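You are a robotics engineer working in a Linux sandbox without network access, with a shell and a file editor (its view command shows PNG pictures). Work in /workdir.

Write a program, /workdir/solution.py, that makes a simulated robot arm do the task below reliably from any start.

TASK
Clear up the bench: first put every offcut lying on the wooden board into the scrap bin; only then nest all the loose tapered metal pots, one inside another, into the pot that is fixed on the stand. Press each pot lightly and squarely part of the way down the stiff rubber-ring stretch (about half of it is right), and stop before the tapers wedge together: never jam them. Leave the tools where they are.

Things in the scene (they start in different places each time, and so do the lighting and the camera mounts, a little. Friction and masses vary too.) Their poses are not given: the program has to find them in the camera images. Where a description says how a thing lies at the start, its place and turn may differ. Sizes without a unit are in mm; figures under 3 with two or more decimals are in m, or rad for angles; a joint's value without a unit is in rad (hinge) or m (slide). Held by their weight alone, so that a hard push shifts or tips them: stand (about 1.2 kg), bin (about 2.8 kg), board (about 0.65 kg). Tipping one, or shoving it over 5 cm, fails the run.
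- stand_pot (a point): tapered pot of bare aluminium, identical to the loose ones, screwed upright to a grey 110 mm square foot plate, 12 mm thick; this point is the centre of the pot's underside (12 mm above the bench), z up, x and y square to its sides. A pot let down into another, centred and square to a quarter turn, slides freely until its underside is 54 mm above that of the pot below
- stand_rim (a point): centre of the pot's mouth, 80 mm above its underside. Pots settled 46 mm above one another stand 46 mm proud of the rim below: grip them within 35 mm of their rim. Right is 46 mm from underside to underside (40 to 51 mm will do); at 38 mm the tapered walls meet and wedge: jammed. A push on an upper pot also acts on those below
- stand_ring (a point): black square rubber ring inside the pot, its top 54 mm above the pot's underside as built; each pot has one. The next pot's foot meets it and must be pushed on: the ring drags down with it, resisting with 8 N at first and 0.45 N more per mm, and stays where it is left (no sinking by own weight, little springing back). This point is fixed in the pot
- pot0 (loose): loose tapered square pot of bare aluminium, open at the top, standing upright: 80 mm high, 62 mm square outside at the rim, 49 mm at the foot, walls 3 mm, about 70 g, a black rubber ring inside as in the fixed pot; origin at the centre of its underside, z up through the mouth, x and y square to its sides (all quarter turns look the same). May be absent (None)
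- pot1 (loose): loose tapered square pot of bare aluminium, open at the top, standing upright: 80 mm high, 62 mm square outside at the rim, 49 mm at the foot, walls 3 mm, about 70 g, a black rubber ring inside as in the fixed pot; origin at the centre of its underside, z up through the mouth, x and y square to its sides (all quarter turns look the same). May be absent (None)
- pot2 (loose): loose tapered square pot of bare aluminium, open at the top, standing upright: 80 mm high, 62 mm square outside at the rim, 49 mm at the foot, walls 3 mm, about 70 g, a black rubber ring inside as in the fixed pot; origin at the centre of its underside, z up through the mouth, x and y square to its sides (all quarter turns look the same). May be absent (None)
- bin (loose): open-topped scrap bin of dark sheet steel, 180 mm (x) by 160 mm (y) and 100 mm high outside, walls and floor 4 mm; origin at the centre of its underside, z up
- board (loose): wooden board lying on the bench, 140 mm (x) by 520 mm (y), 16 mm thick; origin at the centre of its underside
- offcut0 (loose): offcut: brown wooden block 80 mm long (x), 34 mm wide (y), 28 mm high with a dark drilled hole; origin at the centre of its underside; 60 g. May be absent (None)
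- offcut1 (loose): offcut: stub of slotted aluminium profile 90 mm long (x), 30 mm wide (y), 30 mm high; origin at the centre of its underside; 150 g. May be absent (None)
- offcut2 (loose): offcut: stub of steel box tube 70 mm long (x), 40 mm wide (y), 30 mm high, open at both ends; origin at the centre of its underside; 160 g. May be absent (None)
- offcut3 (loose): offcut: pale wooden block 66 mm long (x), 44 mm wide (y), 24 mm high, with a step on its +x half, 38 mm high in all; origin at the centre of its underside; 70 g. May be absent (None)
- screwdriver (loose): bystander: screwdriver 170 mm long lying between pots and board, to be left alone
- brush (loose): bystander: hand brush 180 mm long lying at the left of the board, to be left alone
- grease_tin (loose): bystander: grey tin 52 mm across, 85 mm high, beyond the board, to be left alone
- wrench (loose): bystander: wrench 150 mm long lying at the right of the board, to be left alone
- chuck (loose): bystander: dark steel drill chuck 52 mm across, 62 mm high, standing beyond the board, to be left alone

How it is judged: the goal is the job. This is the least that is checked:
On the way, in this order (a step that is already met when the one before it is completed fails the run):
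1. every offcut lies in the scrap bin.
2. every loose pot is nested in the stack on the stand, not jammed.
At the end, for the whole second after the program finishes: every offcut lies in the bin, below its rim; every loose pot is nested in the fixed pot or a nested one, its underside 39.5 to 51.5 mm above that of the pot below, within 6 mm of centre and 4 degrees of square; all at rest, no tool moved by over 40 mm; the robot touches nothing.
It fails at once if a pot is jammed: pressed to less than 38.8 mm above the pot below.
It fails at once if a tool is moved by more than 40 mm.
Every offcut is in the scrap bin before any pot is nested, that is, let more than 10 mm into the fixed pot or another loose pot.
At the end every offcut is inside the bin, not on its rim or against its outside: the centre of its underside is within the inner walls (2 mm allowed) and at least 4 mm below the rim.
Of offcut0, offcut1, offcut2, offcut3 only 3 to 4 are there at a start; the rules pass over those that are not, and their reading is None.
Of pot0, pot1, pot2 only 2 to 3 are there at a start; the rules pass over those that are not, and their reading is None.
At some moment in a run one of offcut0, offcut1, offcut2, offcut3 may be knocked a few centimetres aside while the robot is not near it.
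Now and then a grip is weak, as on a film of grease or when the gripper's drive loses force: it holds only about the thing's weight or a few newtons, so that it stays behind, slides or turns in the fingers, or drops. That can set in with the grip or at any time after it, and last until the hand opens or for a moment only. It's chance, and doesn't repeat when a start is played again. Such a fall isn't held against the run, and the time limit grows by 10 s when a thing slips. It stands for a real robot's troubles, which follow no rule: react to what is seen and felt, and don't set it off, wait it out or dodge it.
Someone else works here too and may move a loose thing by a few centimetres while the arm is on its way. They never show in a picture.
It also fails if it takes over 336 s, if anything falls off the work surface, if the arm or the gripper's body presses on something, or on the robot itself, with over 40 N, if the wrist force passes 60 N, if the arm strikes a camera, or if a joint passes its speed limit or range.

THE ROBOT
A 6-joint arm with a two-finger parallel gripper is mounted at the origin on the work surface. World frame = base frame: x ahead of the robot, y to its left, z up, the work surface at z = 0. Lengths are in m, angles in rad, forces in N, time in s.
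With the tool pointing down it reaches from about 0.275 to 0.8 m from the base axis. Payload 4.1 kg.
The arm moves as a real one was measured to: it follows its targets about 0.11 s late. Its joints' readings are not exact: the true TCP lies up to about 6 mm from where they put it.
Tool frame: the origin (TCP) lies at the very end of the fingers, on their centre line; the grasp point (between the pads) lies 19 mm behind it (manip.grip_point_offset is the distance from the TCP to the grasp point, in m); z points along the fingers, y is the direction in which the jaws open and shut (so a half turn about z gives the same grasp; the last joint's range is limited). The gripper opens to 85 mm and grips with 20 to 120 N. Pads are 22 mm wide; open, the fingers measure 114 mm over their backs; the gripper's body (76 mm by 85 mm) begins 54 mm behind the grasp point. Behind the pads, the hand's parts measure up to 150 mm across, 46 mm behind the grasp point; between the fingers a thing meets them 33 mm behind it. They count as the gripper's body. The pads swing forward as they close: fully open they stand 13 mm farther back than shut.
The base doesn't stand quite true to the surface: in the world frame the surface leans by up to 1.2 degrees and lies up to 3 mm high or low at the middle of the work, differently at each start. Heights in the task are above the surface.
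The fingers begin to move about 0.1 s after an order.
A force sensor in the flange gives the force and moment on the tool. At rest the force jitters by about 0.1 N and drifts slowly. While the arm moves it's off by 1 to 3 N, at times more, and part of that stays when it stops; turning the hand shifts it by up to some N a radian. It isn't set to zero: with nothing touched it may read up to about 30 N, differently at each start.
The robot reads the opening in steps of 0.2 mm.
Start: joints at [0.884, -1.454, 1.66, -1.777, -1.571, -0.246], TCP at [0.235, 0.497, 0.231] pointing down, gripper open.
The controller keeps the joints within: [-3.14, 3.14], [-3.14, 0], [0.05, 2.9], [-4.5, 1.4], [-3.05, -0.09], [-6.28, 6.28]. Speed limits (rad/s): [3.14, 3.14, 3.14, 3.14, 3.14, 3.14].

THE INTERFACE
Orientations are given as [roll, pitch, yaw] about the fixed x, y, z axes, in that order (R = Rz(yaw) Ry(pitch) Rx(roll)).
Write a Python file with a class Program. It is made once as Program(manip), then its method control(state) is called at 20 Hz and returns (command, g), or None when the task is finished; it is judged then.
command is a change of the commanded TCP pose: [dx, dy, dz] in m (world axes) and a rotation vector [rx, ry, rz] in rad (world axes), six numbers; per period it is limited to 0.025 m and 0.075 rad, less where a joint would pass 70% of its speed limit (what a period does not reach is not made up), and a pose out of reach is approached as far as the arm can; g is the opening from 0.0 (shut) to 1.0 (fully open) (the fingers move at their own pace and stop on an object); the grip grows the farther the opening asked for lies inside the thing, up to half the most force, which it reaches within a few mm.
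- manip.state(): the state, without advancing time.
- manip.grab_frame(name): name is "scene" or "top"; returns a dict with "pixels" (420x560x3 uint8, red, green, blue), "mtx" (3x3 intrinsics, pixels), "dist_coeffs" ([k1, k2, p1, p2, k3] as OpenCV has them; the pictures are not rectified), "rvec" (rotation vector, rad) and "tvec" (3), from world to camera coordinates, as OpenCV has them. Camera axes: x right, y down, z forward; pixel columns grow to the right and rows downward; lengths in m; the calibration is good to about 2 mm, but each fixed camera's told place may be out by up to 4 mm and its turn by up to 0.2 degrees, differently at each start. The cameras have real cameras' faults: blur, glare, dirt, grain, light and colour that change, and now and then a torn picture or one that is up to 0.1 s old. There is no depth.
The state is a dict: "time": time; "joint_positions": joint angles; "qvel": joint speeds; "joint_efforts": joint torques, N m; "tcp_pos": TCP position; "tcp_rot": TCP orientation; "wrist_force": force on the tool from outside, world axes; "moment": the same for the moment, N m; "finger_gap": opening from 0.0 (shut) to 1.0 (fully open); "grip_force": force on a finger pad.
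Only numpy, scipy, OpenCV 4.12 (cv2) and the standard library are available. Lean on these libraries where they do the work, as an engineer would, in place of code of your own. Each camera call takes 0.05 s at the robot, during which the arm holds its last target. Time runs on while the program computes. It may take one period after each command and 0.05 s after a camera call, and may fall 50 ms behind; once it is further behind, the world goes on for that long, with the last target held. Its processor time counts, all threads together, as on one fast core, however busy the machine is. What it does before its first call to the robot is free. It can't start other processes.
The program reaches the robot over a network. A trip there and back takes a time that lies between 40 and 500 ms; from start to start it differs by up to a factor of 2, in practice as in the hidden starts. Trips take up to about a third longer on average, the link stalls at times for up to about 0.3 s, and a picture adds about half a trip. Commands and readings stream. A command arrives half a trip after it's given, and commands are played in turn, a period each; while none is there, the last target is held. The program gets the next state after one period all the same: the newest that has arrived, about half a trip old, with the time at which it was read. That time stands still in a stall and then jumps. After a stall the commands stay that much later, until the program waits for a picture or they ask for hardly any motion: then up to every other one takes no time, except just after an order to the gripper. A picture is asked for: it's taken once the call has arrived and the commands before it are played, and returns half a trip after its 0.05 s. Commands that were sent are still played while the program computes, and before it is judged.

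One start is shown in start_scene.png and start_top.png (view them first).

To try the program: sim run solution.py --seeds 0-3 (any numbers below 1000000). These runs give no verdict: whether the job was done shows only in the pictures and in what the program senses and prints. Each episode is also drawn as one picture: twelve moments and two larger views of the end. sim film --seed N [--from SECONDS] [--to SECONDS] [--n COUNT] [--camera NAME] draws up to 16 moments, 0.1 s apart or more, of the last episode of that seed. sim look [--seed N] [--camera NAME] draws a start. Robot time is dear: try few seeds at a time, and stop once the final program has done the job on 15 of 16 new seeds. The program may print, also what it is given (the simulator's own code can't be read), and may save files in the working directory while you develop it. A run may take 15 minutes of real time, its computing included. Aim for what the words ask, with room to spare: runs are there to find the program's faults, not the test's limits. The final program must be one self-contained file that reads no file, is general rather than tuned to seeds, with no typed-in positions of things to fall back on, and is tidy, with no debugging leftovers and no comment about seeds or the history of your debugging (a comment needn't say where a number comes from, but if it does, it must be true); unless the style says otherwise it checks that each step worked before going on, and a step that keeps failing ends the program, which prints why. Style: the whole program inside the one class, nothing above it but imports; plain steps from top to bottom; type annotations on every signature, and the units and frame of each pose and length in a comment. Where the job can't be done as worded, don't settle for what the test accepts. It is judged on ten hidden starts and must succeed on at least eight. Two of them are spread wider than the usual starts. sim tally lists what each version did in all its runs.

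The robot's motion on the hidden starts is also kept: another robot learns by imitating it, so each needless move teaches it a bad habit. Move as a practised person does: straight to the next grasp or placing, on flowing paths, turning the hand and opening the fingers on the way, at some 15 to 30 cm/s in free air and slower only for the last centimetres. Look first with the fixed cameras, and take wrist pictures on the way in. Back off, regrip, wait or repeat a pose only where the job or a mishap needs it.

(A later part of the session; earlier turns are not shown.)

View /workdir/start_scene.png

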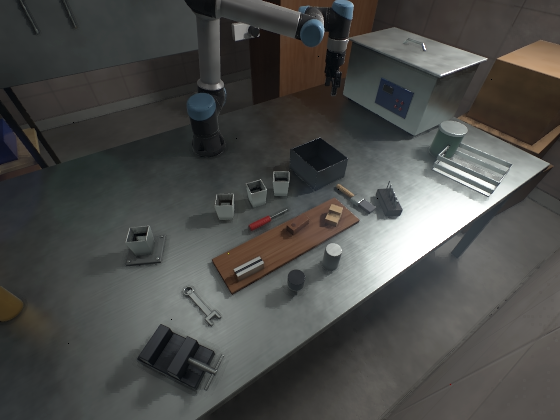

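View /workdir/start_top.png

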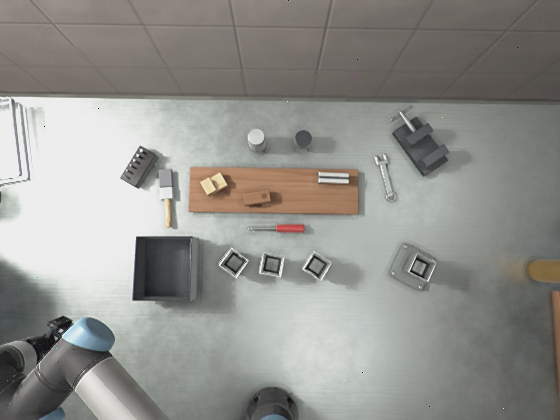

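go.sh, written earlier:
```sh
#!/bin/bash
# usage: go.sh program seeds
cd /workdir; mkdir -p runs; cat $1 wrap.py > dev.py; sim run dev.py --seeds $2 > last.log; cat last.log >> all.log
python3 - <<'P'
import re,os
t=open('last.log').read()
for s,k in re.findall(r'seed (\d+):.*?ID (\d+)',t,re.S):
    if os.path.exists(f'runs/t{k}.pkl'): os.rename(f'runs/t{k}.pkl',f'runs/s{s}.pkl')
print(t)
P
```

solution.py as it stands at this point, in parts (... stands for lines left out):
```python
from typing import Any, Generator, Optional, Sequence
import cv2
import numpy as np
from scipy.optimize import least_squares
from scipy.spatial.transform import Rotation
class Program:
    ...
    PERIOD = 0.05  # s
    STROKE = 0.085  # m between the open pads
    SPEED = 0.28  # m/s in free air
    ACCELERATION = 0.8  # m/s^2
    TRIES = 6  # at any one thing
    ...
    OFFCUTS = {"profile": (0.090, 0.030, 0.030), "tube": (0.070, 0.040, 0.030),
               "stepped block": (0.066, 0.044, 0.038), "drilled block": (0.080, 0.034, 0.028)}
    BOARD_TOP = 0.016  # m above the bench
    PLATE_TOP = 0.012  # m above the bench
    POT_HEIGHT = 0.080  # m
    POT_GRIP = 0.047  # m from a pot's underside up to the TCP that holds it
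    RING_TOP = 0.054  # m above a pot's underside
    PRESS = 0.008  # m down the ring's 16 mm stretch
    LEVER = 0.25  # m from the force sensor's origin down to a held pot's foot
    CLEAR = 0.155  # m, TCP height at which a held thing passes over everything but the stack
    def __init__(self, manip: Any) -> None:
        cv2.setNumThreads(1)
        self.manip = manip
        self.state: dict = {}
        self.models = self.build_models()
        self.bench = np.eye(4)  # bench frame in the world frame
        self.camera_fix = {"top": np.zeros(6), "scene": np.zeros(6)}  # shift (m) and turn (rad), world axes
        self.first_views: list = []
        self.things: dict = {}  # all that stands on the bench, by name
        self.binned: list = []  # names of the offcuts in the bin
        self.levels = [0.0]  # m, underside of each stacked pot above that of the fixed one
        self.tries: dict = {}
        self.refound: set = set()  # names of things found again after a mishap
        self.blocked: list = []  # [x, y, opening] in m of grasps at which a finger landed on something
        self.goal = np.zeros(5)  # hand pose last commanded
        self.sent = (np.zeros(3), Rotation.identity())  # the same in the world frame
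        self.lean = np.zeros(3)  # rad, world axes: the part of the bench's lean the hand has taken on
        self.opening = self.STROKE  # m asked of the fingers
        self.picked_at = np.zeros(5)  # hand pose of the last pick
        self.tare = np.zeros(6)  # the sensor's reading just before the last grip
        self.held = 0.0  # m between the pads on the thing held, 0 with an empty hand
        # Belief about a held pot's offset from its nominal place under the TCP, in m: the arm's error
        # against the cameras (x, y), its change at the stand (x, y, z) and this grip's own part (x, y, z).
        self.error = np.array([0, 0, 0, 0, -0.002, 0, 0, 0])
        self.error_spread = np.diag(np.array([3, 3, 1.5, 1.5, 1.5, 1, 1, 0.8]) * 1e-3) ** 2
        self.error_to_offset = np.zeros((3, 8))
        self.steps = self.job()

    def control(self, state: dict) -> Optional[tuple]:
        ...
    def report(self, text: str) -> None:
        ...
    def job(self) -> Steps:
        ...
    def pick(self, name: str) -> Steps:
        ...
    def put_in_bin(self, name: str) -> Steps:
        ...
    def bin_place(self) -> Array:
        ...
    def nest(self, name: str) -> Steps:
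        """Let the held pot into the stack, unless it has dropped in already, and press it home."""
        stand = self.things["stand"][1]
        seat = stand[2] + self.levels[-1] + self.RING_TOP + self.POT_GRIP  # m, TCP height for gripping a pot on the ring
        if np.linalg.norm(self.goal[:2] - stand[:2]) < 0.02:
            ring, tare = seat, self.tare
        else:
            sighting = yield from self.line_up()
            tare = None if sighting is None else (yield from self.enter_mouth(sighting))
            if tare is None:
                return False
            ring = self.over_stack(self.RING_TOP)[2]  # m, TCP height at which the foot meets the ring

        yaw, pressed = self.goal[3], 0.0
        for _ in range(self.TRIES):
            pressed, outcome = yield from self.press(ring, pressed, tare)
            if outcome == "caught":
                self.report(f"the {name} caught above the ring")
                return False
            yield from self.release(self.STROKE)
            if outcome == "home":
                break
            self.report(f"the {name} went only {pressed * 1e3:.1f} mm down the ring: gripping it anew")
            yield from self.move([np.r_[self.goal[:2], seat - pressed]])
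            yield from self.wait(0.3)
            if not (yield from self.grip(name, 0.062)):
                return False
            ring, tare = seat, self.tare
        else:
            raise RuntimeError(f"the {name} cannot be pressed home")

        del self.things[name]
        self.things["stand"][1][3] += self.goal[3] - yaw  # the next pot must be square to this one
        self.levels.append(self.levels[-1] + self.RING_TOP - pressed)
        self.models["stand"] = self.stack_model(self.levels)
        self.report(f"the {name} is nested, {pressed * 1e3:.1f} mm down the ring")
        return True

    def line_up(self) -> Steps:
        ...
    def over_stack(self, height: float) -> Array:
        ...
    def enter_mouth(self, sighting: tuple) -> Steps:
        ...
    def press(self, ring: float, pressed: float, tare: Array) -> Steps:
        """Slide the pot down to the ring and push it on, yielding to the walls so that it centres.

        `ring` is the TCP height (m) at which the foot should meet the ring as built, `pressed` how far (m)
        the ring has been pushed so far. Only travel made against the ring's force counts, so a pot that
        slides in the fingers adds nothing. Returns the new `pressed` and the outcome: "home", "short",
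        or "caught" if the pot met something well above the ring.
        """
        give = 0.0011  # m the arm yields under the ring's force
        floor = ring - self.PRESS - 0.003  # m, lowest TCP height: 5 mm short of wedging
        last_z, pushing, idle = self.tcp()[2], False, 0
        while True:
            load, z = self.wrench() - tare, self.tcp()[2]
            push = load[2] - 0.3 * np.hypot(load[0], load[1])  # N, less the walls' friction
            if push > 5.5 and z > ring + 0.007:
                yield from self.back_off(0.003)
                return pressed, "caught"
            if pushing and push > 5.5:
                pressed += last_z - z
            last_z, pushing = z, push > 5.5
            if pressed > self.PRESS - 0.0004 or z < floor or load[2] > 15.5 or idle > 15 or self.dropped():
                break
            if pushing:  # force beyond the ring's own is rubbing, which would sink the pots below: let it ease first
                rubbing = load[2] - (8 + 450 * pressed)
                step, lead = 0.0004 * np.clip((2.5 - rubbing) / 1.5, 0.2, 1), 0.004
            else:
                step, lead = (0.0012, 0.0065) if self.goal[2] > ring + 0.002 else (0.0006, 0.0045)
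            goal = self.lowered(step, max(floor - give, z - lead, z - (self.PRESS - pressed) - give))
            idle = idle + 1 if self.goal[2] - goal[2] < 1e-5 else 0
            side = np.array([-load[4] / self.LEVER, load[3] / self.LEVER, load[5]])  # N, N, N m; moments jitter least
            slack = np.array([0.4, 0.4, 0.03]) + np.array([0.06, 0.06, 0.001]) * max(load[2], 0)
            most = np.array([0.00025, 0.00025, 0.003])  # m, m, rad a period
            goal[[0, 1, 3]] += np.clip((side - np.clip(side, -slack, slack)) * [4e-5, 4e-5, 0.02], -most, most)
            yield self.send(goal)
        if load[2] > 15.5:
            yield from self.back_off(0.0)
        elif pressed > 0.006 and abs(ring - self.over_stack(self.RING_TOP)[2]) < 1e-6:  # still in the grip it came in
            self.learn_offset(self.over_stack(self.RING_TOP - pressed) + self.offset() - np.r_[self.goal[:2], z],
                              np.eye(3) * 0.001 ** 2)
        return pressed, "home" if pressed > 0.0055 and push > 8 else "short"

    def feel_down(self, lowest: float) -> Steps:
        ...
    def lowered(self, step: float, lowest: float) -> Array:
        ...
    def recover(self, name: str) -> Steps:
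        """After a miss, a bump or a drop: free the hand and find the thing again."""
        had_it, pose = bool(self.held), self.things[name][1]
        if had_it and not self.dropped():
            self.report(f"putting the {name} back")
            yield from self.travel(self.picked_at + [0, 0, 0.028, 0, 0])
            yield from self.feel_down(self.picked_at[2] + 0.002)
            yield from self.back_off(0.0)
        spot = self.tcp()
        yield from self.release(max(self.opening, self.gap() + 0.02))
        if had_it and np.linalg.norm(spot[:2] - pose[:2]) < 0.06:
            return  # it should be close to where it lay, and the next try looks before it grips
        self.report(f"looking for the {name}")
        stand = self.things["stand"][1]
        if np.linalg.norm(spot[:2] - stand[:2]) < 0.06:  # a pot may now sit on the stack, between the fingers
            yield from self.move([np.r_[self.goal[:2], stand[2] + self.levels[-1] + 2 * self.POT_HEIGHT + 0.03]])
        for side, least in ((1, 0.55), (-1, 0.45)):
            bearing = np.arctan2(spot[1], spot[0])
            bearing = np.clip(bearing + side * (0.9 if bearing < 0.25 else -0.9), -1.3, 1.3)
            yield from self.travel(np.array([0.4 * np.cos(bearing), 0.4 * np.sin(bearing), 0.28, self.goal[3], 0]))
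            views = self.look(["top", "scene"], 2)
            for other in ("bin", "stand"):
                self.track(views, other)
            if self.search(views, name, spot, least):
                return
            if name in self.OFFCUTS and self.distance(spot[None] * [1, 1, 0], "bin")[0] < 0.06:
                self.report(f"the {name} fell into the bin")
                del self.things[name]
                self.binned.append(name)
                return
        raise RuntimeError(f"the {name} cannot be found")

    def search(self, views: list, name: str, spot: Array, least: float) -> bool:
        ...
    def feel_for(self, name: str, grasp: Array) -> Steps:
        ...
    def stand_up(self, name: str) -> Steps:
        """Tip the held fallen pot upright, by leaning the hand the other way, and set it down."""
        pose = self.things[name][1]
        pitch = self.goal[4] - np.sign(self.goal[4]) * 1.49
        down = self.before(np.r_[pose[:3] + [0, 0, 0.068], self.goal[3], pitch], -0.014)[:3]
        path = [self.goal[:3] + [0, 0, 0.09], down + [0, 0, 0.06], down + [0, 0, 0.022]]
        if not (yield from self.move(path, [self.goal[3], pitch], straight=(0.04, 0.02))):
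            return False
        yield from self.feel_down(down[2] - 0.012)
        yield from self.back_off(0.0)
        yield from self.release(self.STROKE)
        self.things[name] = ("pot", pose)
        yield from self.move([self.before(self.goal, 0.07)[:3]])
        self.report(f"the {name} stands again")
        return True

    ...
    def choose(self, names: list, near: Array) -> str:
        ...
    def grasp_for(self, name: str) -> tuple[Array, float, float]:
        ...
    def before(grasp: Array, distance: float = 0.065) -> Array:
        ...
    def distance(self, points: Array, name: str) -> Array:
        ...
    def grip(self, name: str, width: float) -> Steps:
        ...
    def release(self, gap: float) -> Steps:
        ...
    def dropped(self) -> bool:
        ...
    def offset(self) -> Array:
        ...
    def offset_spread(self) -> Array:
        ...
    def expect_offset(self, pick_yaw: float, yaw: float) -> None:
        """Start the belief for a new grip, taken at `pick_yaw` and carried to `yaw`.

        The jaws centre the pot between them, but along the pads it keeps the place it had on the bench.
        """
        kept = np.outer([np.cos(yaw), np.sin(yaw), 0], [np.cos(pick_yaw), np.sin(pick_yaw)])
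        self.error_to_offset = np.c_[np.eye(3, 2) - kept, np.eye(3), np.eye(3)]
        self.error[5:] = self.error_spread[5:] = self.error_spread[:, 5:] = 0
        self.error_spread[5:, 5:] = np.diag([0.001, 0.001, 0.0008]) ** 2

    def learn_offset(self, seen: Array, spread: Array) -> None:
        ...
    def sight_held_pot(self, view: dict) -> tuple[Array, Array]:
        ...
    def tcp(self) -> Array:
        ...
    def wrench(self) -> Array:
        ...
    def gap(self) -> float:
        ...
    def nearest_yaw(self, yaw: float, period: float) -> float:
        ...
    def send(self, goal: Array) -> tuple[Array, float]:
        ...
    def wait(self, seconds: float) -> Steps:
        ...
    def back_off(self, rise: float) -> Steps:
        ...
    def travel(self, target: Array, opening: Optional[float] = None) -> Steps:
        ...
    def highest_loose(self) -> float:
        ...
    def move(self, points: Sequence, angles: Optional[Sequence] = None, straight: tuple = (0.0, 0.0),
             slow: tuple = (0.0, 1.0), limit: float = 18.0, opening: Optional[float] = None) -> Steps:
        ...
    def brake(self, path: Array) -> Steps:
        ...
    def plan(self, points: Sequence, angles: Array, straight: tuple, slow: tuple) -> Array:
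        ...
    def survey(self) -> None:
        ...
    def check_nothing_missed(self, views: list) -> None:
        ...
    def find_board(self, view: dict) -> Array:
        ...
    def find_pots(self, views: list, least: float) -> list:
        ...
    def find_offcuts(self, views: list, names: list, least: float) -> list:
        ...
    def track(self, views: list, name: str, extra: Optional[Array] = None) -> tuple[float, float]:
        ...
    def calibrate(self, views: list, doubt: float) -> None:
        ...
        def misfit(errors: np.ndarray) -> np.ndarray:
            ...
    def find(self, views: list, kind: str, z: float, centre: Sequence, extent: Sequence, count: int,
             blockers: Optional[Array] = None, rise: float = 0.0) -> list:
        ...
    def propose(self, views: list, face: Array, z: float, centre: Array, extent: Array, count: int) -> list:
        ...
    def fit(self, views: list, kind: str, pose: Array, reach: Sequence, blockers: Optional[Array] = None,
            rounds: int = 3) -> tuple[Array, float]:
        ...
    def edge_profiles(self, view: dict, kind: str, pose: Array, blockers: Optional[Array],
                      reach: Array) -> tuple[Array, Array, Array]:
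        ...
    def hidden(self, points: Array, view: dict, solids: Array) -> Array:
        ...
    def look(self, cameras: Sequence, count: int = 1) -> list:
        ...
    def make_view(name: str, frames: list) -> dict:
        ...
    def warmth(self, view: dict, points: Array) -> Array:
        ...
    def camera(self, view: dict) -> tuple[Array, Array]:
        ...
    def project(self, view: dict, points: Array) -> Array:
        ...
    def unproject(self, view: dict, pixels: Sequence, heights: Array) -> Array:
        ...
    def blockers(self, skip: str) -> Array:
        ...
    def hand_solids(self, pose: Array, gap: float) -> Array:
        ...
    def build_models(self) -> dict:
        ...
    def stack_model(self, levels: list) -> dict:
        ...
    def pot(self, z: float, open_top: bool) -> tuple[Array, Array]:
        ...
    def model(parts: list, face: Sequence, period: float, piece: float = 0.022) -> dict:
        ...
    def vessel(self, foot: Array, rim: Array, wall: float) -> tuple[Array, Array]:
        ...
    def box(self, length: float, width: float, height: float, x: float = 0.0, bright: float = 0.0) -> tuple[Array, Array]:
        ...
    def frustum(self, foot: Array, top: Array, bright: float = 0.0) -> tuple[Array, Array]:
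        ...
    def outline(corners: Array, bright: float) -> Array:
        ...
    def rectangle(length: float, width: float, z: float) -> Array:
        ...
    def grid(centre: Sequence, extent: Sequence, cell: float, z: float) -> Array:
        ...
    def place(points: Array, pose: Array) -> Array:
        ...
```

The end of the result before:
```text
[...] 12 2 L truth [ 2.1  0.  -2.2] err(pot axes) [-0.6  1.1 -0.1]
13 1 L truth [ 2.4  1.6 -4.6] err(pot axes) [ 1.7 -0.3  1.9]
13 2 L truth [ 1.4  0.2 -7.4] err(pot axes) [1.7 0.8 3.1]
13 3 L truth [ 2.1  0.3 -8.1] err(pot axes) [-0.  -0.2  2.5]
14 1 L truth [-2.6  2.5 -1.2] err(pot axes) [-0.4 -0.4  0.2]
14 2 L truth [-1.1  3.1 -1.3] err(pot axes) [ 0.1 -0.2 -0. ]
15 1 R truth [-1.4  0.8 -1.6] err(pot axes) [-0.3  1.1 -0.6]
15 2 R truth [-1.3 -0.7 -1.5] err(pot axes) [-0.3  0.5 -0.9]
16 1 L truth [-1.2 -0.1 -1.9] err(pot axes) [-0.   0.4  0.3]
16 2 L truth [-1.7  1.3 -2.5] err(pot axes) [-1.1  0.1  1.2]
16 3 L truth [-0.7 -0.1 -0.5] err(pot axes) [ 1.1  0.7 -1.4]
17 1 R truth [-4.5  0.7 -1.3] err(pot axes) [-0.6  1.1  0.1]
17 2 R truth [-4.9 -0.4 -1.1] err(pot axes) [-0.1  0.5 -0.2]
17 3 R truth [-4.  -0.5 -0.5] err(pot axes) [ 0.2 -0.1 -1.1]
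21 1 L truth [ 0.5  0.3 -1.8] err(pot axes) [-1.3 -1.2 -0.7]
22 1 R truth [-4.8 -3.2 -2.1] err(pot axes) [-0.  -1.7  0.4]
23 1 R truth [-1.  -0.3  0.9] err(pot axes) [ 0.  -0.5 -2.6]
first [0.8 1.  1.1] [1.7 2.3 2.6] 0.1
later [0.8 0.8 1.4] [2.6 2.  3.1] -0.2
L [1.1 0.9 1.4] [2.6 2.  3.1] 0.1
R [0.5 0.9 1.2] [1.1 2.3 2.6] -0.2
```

```bash
cd /workdir; python3 - <<'E'
s=open('solution.py').read()
def rep(a,b):
    global s
    assert s.count(a)==1,(s.count(a),a); s=s.replace(a,b)
a=s.index('        elif pressed > 0.006 and abs(ring'); b=s.index('        return pressed, "home"')
s=s[:a]+s[b:]
rep('''        if np.linalg.norm(self.goal[:2] - stand[:2]) < 0.02:
            ring, tare = seat, self.tare
        else:
''','''        dropped_in = np.linalg.norm(self.goal[:2] - stand[:2]) < 0.02
        pressed = 0.002 if dropped_in else 0.0  # m; a fall drives the ring down a little
        if dropped_in:
            ring, tare = seat + pressed, self.tare
        else:
''')
rep('''        yaw, pressed = self.goal[3], 0.0
        for _ in range(self.TRIES):
''','''        yaw = self.goal[3]
        for attempt in range(self.TRIES):
''')
rep('''            yield from self.release(self.STROKE)
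            if outcome == "home":''','''            if outcome == "home" and attempt == 0 and not dropped_in:  # where the pot sits now tells the arm's error
                underside = stand[:3] + [0, 0, self.levels[-1] + self.RING_TOP - pressed]
                self.learn_offset(underside - np.r_[self.goal[:2], self.tcp()[2]], np.eye(3) * 0.001 ** 2)
            yield from self.release(self.STROKE)
            if outcome == "home":''')
rep('''            ring = self.over_stack(self.RING_TOP)[2]  # m, TCP''','''            stand = self.things["stand"][1]
            seat = stand[2] + self.levels[-1] + self.RING_TOP + self.POT_GRIP
            ring = self.over_stack(self.RING_TOP)[2]  # m, TCP''')
rep('''            stand = self.things["stand"][1]
            seat = stand[2] + self.levels[-1] + self.RING_TOP + self.POT_GRIP
            ring''','''            ring''')
rep('''        stand = self.things["stand"][1]
        seat = stand[2] + self.levels[-1] + self.RING_TOP + self.POT_GRIP  # m''','''        seat = self.PLATE_TOP + self.levels[-1] + self.RING_TOP + self.POT_GRIP  # m''')
rep("np.linalg.norm(self.goal[:2] - stand[:2]) < 0.02",'np.linalg.norm(self.goal[:2] - self.things["stand"][1][:2]) < 0.02')
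rep("underside = stand[:3] +",'underside = self.things["stand"][1][:3] +')
rep("np.diag([0.001, 0.001, 0.0008]) ** 2","np.diag([0.001, 0.001, 0.0012]) ** 2")
rep("[3, 3, 1.5, 1.5, 1.5, 1, 1, 0.8]","[3, 3, 1.5, 1.5, 1.0, 0, 0, 0]")
open('solution.py','w').write(s)
E
(cat wrap0.py inj.py; echo "MODE='e'") > wrap.py; ./go.sh solution.py 21-23 | grep -v track; cp wrap0.py wrap.py; python3 pl.py 21 22 23
```

View /workdir/pics/z.png

```text
seed 21: stopped at 51.73 s: the force at the wrist passed 60 N (51.73 s, 1.72 s of it while the program computed)
  peaks (forces smoothed over 0.04 s; joint_speed as a share of its limit): {'wrist_N': 60.42, 'joint_speed': 0.5}; upsets: ['offcut1 knocked at 42.3 s']
  printed:
    ID 04145108
      0.3 s  found board, bin, stand, pot 1, pot 2, tube, profile, stepped block
     10.4 s  the profile is in the bin
     17.9 s  the tube is in the bin
     26.7 s  the stepped block is in the bin
          KF prior [ 0.  0. -2.] seen [-4.   4.2 -2. ] sd [629.3 608.5 651.2] -> [-2.7  2.8 -1.2] sd [1.8 1.7 1.4]
          press 7.7 home by height 7.8 load [ 0.8  -0.13 11.96  0.09] yield [-0.9  0.  -0.1]
          KF prior [-2.7  2.8 -1.2] seen [-1.8  2.8 -1.1] sd [1. 1. 1.] -> [-2.1  2.7 -1. ] sd [0.8 0.8 0.7]
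     37.5 s  the pot 1 is nested, 7.7 mm down the ring
          KF prior [-1.5  2.5 -1.6] seen [-2.3  2.8 -1.6] sd [626.2 604.6 604.9] -> [-1.8  2.5 -1.4] sd [1.1 1.2 1.1]
       INJECT instack 44.8
     46.0 s  the foot touched the rim: shifting it
          KF prior [-1.5  2.5 -1.6] seen [-1.8  2.5 -5.1] sd [1.e+03 1.e+03 8.e-01] -> [-1.6  2.6 -4.3] sd [1.4 1.5 0.7]
          KF prior [-1.6  2.6 -4.3] seen [-2.3  2.8 -1.6] sd [626.2 604.6 604.9] -> [-2.8  3.5 -3.8] sd [1.1 1.1 0.7]
     47.2 s  the foot touched the rim: shifting it
          KF prior [-1.5  2.5 -1.6] seen [-2.8  3.5 -4. ] sd [1.e+03 1.e+03 8.e-01] -> [-1.5  2.6 -3.5] sd [1.4 1.5 0.7]
          KF prior [-1.5  2.6 -3.5] seen [-2.3  2.8 -1.6] sd [626.2 604.6 604.9] -> [-2.5  3.2 -3.1] sd [1.1 1.1 0.7]
     48.5 s  the foot touched the rim: shifting it
          KF prior [-1.5  2.5 -1.6] seen [-2.5  3.2 -3.6] sd [1.e+03 1.e+03 8.e-01] -> [-1.5  2.6 -3.1] sd [1.4 1.5 0.7]
          KF prior [-1.5  2.6 -3.1] seen [-2.3  2.8 -1.6] sd [626.2 604.6 604.9] -> [-2.4  3.1 -2.8] sd [1.1 1.1 0.7]
     49.7 s  the foot touched the rim: shifting it
          KF prior [-1.5  2.5 -1.6] seen [-2.4  3.1 -3.5] sd [1.e+03 1.e+03 8.e-01] -> [-1.5  2.6 -3.1] sd [1.4 1.5 0.7]
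          KF prior [-1.5  2.6 -3.1] seen [-2.3  2.8 -1.6] sd [626.2 604.6 604.9] -> [-2.3  3.1 -2.8] sd [1.1 1.1 0.7]
     49.7 s  putting the pot 2 back
     51.6 s  the hand bumped into something
seed 22: ran (154.1 s, 2.77 s of it while the program computed)
  peaks (forces smoothed over 0.04 s; joint_speed as a share of its limit): {'wrist_N': 33.93, 'joint_speed': 0.46}
  printed:
    ID 02564594
      0.4 s  found board, bin, stand, pot 1, pot 2, pot 3, tube, profile, drilled block
      8.8 s  the drilled block is in the bin
     17.0 s  the tube is in the bin
     26.8 s  the profile is in the bin
          KF prior [ 0.  0. -2.] seen [-5.3  0.1 -2. ] sd [705.9  30.6 674.7] -> [-3.6 -0.  -1.2] sd [1.9 0.9 1.4]
          press 7.7 home by height 6.7 load [ 1.21  1.1  13.33 -0.02] yield [ 0.3  0.5 -0.4]
          KF prior [-3.6 -0.  -1.2] seen [-4.  -0.6 -2.1] sd [1. 1. 1.] -> [-4.  -0.3 -1.8] sd [0.8 0.7 0.8]
     37.7 s  the pot 2 is nested, 7.7 mm down the ring
          KF prior [-3.7 -0.6 -1.9] seen [-4.4 -0.2 -1.9] sd [701.4  30.9 628.4] -> [-3.9 -0.4 -1.7] sd [1.3 0.9 1.2]
       INJECT instack 44.4
     45.5 s  the foot touched the rim: shifting it
          KF prior [-3.7 -0.6 -1.9] seen [-3.9 -0.4 -5.3] sd [1.e+03 1.e+03 8.e-01] -> [-3.7 -0.6 -4.5] sd [1.6 1.4 0.7]
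          KF prior [-3.7 -0.6 -4.5] seen [-4.4 -0.2 -1.9] sd [701.4  30.9 628.4] -> [-5.3 -0.3 -4.2] sd [1.2 0.9 0.7]
     45.5 s  the grip was lost
     46.2 s  looking for the pot 3
     49.8 s  found it: pot at x 0.427, y -0.329, z 0.112
          press 3.7 short by height 11.1 load [-3.51  0.89 10.51  0.03] yield [-0.4  0.   0. ]
     59.3 s  the pot 3 went only 3.7 mm down the ring: gripping it anew
          press 7.9 home by height 7.6 load [-1.27  1.6  11.57  0.03] yield [-0.9  0.1  0. ]
     61.5 s  the pot 3 is nested, 7.9 mm down the ring
          KF prior [-5.   1.5 -2.7] seen [-4.3  3.6 -2.7] sd [699.9  32.6 582.3] -> [-5.   2.9 -3. ] sd [1.3 0.9 1.1]
          press 0.0 caught by height -19.7 load [ 0.26 -0.01 -0.09 -0.01] yield [ 0. -0.  0.]
     71.7 s  the pot 1 caught above the ring
     71.7 s  putting the pot 1 back
          KF prior [-5.1  2.3 -2.8] seen [-3.6  2.5 -2.8] sd [699.1  30.7 582.3] -> [-4.8  2.4 -3.2] sd [1.3 0.9 1.1]
          press 0.0 caught by height -21.2 load [-0.05 -0.14 -0.59  0.01] yield [ 0.1 -0.   0. ]
     86.0 s  the pot 1 caught above the ring
     86.0 s  putting the pot 1 back
          KF prior [-5.   2.4 -2.8] seen [-3.2  4.5 -2.8] sd [698.8  32.6 582.3] -> [-4.7  3.7 -3.4] sd [1.2 0.8 1.1]
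          press 0.0 caught by height -18.0 load [ 0.13  0.05 -0.09  0.01] yield [ 0.2 -0.1  0. ]
    100.9 s  the pot 1 caught above the ring
    100.9 s  putting the pot 1 back
          KF prior [-5.  3. -3.] seen [-3.7  3.4 -3. ] sd [699.4  30.9 582.3] -> [-4.7  3.3 -3.3] sd [1.2 0.8 1.1]
          press 0.0 caught by height -15.2 load [ 0.24 -0.19 -0.59  0.  ] yield [ 0.3 -0.1  0. ]
    115.4 s  the pot 1 caught above the ring
    115.4 s  putting the pot 1 back
          KF prior [-5.   3.3 -3. ] seen [-4.8  5.8 -3. ] sd [700.5  32.9 582.3] -> [-5.   4.7 -3.1] sd [1.2 0.8 1.1]
          press 0.0 caught by height -14.1 load [-0.01  0.01 -0.35  0.01] yield [ 0.2 -0.1  0. ]
    130.7 s  the pot 1 caught above the ring
    130.7 s  putting the pot 1 back
          KF prior [-5.1  4.1 -3.1] seen [-5.   6.9 -3.1] sd [700.5  33.3 582.3] -> [-5.2  5.6 -3.2] sd [1.2 0.8 1.1]
          press 0.0 caught by height -13.8 load [ 0.39 -0.42 -0.47  0.  ] yield [ 0.1 -0.   0. ]
    145.7 s  the pot 1 caught above the ring
    145.7 s  putting the pot 1 back
    Stopped: 6 tries at the pot 1 have failed
seed 23: stopped at 101.76 s: the arm or the gripper's body pressed on something with over 40 N (101.76 s, 3.57 s of it while the program computed)
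  peaks (forces smoothed over 0.04 s; joint_speed as a share of its limit): {'wrist_N': 73.48, 'joint_speed': 0.57}; upsets: ['bin was moved 27 mm at 1.9 s', 'offcut3 knocked at 34.1 s']
  printed:
    ID 08247974
      0.5 s  found board, bin, stand, pot 1, pot 2, pot 3, profile, drilled block, stepped block
      9.0 s  the bin has moved 25 mm
     10.5 s  the drilled block is in the bin
     19.9 s  the profile is in the bin
     30.2 s  the stepped block is in the bin
          KF prior [ 0.  0. -2.] seen [-0.1  0.1 -2. ] sd [686.7  64.8 642.4] -> [ 0.   0.1 -2. ] sd [1.7 1.  1.4]
          press 7.7 home by height 7.8 load [ 2.35 -0.12 13.62  0.13] yield [0.  0.2 0.1]
          KF prior [ 0.   0.1 -2. ] seen [-0.  -0.1 -1.9] sd [1. 1. 1.] -> [-0.   0.  -1.9] sd [0.8 0.7 0.8]
     41.9 s  the pot 1 is nested, 7.7 mm down the ring
          KF prior [-0.  0. -2.] seen [-2.6 -0.2 -2. ] sd [689.2  64.4 596.1] -> [-1.8 -0.2 -1.6] sd [2.  0.9 1.3]
       INJECT instack 48.3
     49.5 s  the foot touched the rim: shifting it
          KF prior [-0.  0. -2.] seen [-1.8 -0.2 -6. ] sd [1.e+03 1.e+03 8.e-01] -> [-0.1  0.  -5.1] sd [3.5 1.5 0.7]
          KF prior [-0.1  0.  -5.1] seen [-2.6 -0.2 -2. ] sd [689.2  64.4 596.1] -> [-4.8 -0.  -4.9] sd [1.6 0.9 0.7]
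     51.0 s  the foot touched the rim: shifting it
          KF prior [-0.  0. -2.] seen [-4.8 -0.  -5.4] sd [1.e+03 1.e+03 8.e-01] -> [-0.1  0.  -4.6] sd [3.5 1.5 0.7]
          KF prior [-0.1  0.  -4.6] seen [-2.6 -0.2 -2. ] sd [689.2  64.4 596.1] -> [-4.4 -0.1 -4.4] sd [1.6 0.9 0.7]
     52.3 s  the foot touched the rim: shifting it
          KF prior [-0.  0. -2.] seen [-4.4 -0.1 -5.3] sd [1.e+03 1.e+03 8.e-01] -> [-0.1  0.  -4.5] sd [3.5 1.5 0.7]
          KF prior [-0.1  0.  -4.5] seen [-2.6 -0.2 -2. ] sd [689.2  64.4 596.1] -> [-4.3 -0.1 -4.3] sd [1.6 0.9 0.7]
     53.6 s  the foot touched the rim: shifting it
          KF prior [-0.  0. -2.] seen [-4.3 -0.1 -5.1] sd [1.e+03 1.e+03 8.e-01] -> [-0.1  0.  -4.4] sd [3.5 1.5 0.7]
          KF prior [-0.1  0.  -4.4] seen [-2.6 -0.2 -2. ] sd [689.2  64.4 596.1] -> [-4.2 -0.1 -4.2] sd [1.6 0.9 0.7]
     53.6 s  putting the pot 3 back
     54.3 s  the grip was lost
     55.3 s  looking for the pot 3
     58.3 s  the stand has moved 12 mm
     62.7 s  found it: fallen pot at x 0.348, y -0.283, z 0.005
          KF prior [-3.   1.5 -2.7] seen [-1.5  1.3 -2.7] sd [687.8  76.2 596.1] -> [-2.5  1.4 -3.1] sd [1.4 0.9 1.2]
          press 5.6 home by height 11.0 load [-0.51  1.35 14.17  0.05] yield [-0.9  0.8  0.1]
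          KF prior [-2.5  1.4 -3.1] seen [-1.6  0.6  2.3] sd [1. 1. 1.] -> [-1.2  0.8 -0.1] sd [0.8 0.7 0.7]
     77.0 s  the pot 2 is nested, 5.6 mm down the ring
     85.4 s  the fingers missed the pot 3
     85.7 s  looking for the pot 3
     89.2 s  found it: fallen pot at x 0.199, y -0.165, z 0.001
seed 21 drawn, picture: /workdir/pics/film_54_21.png
seed 22 drawn, picture: /workdir/pics/film_54_22.png
seed 23 drawn, picture: /workdir/pics/film_54_23.png
3 run
```

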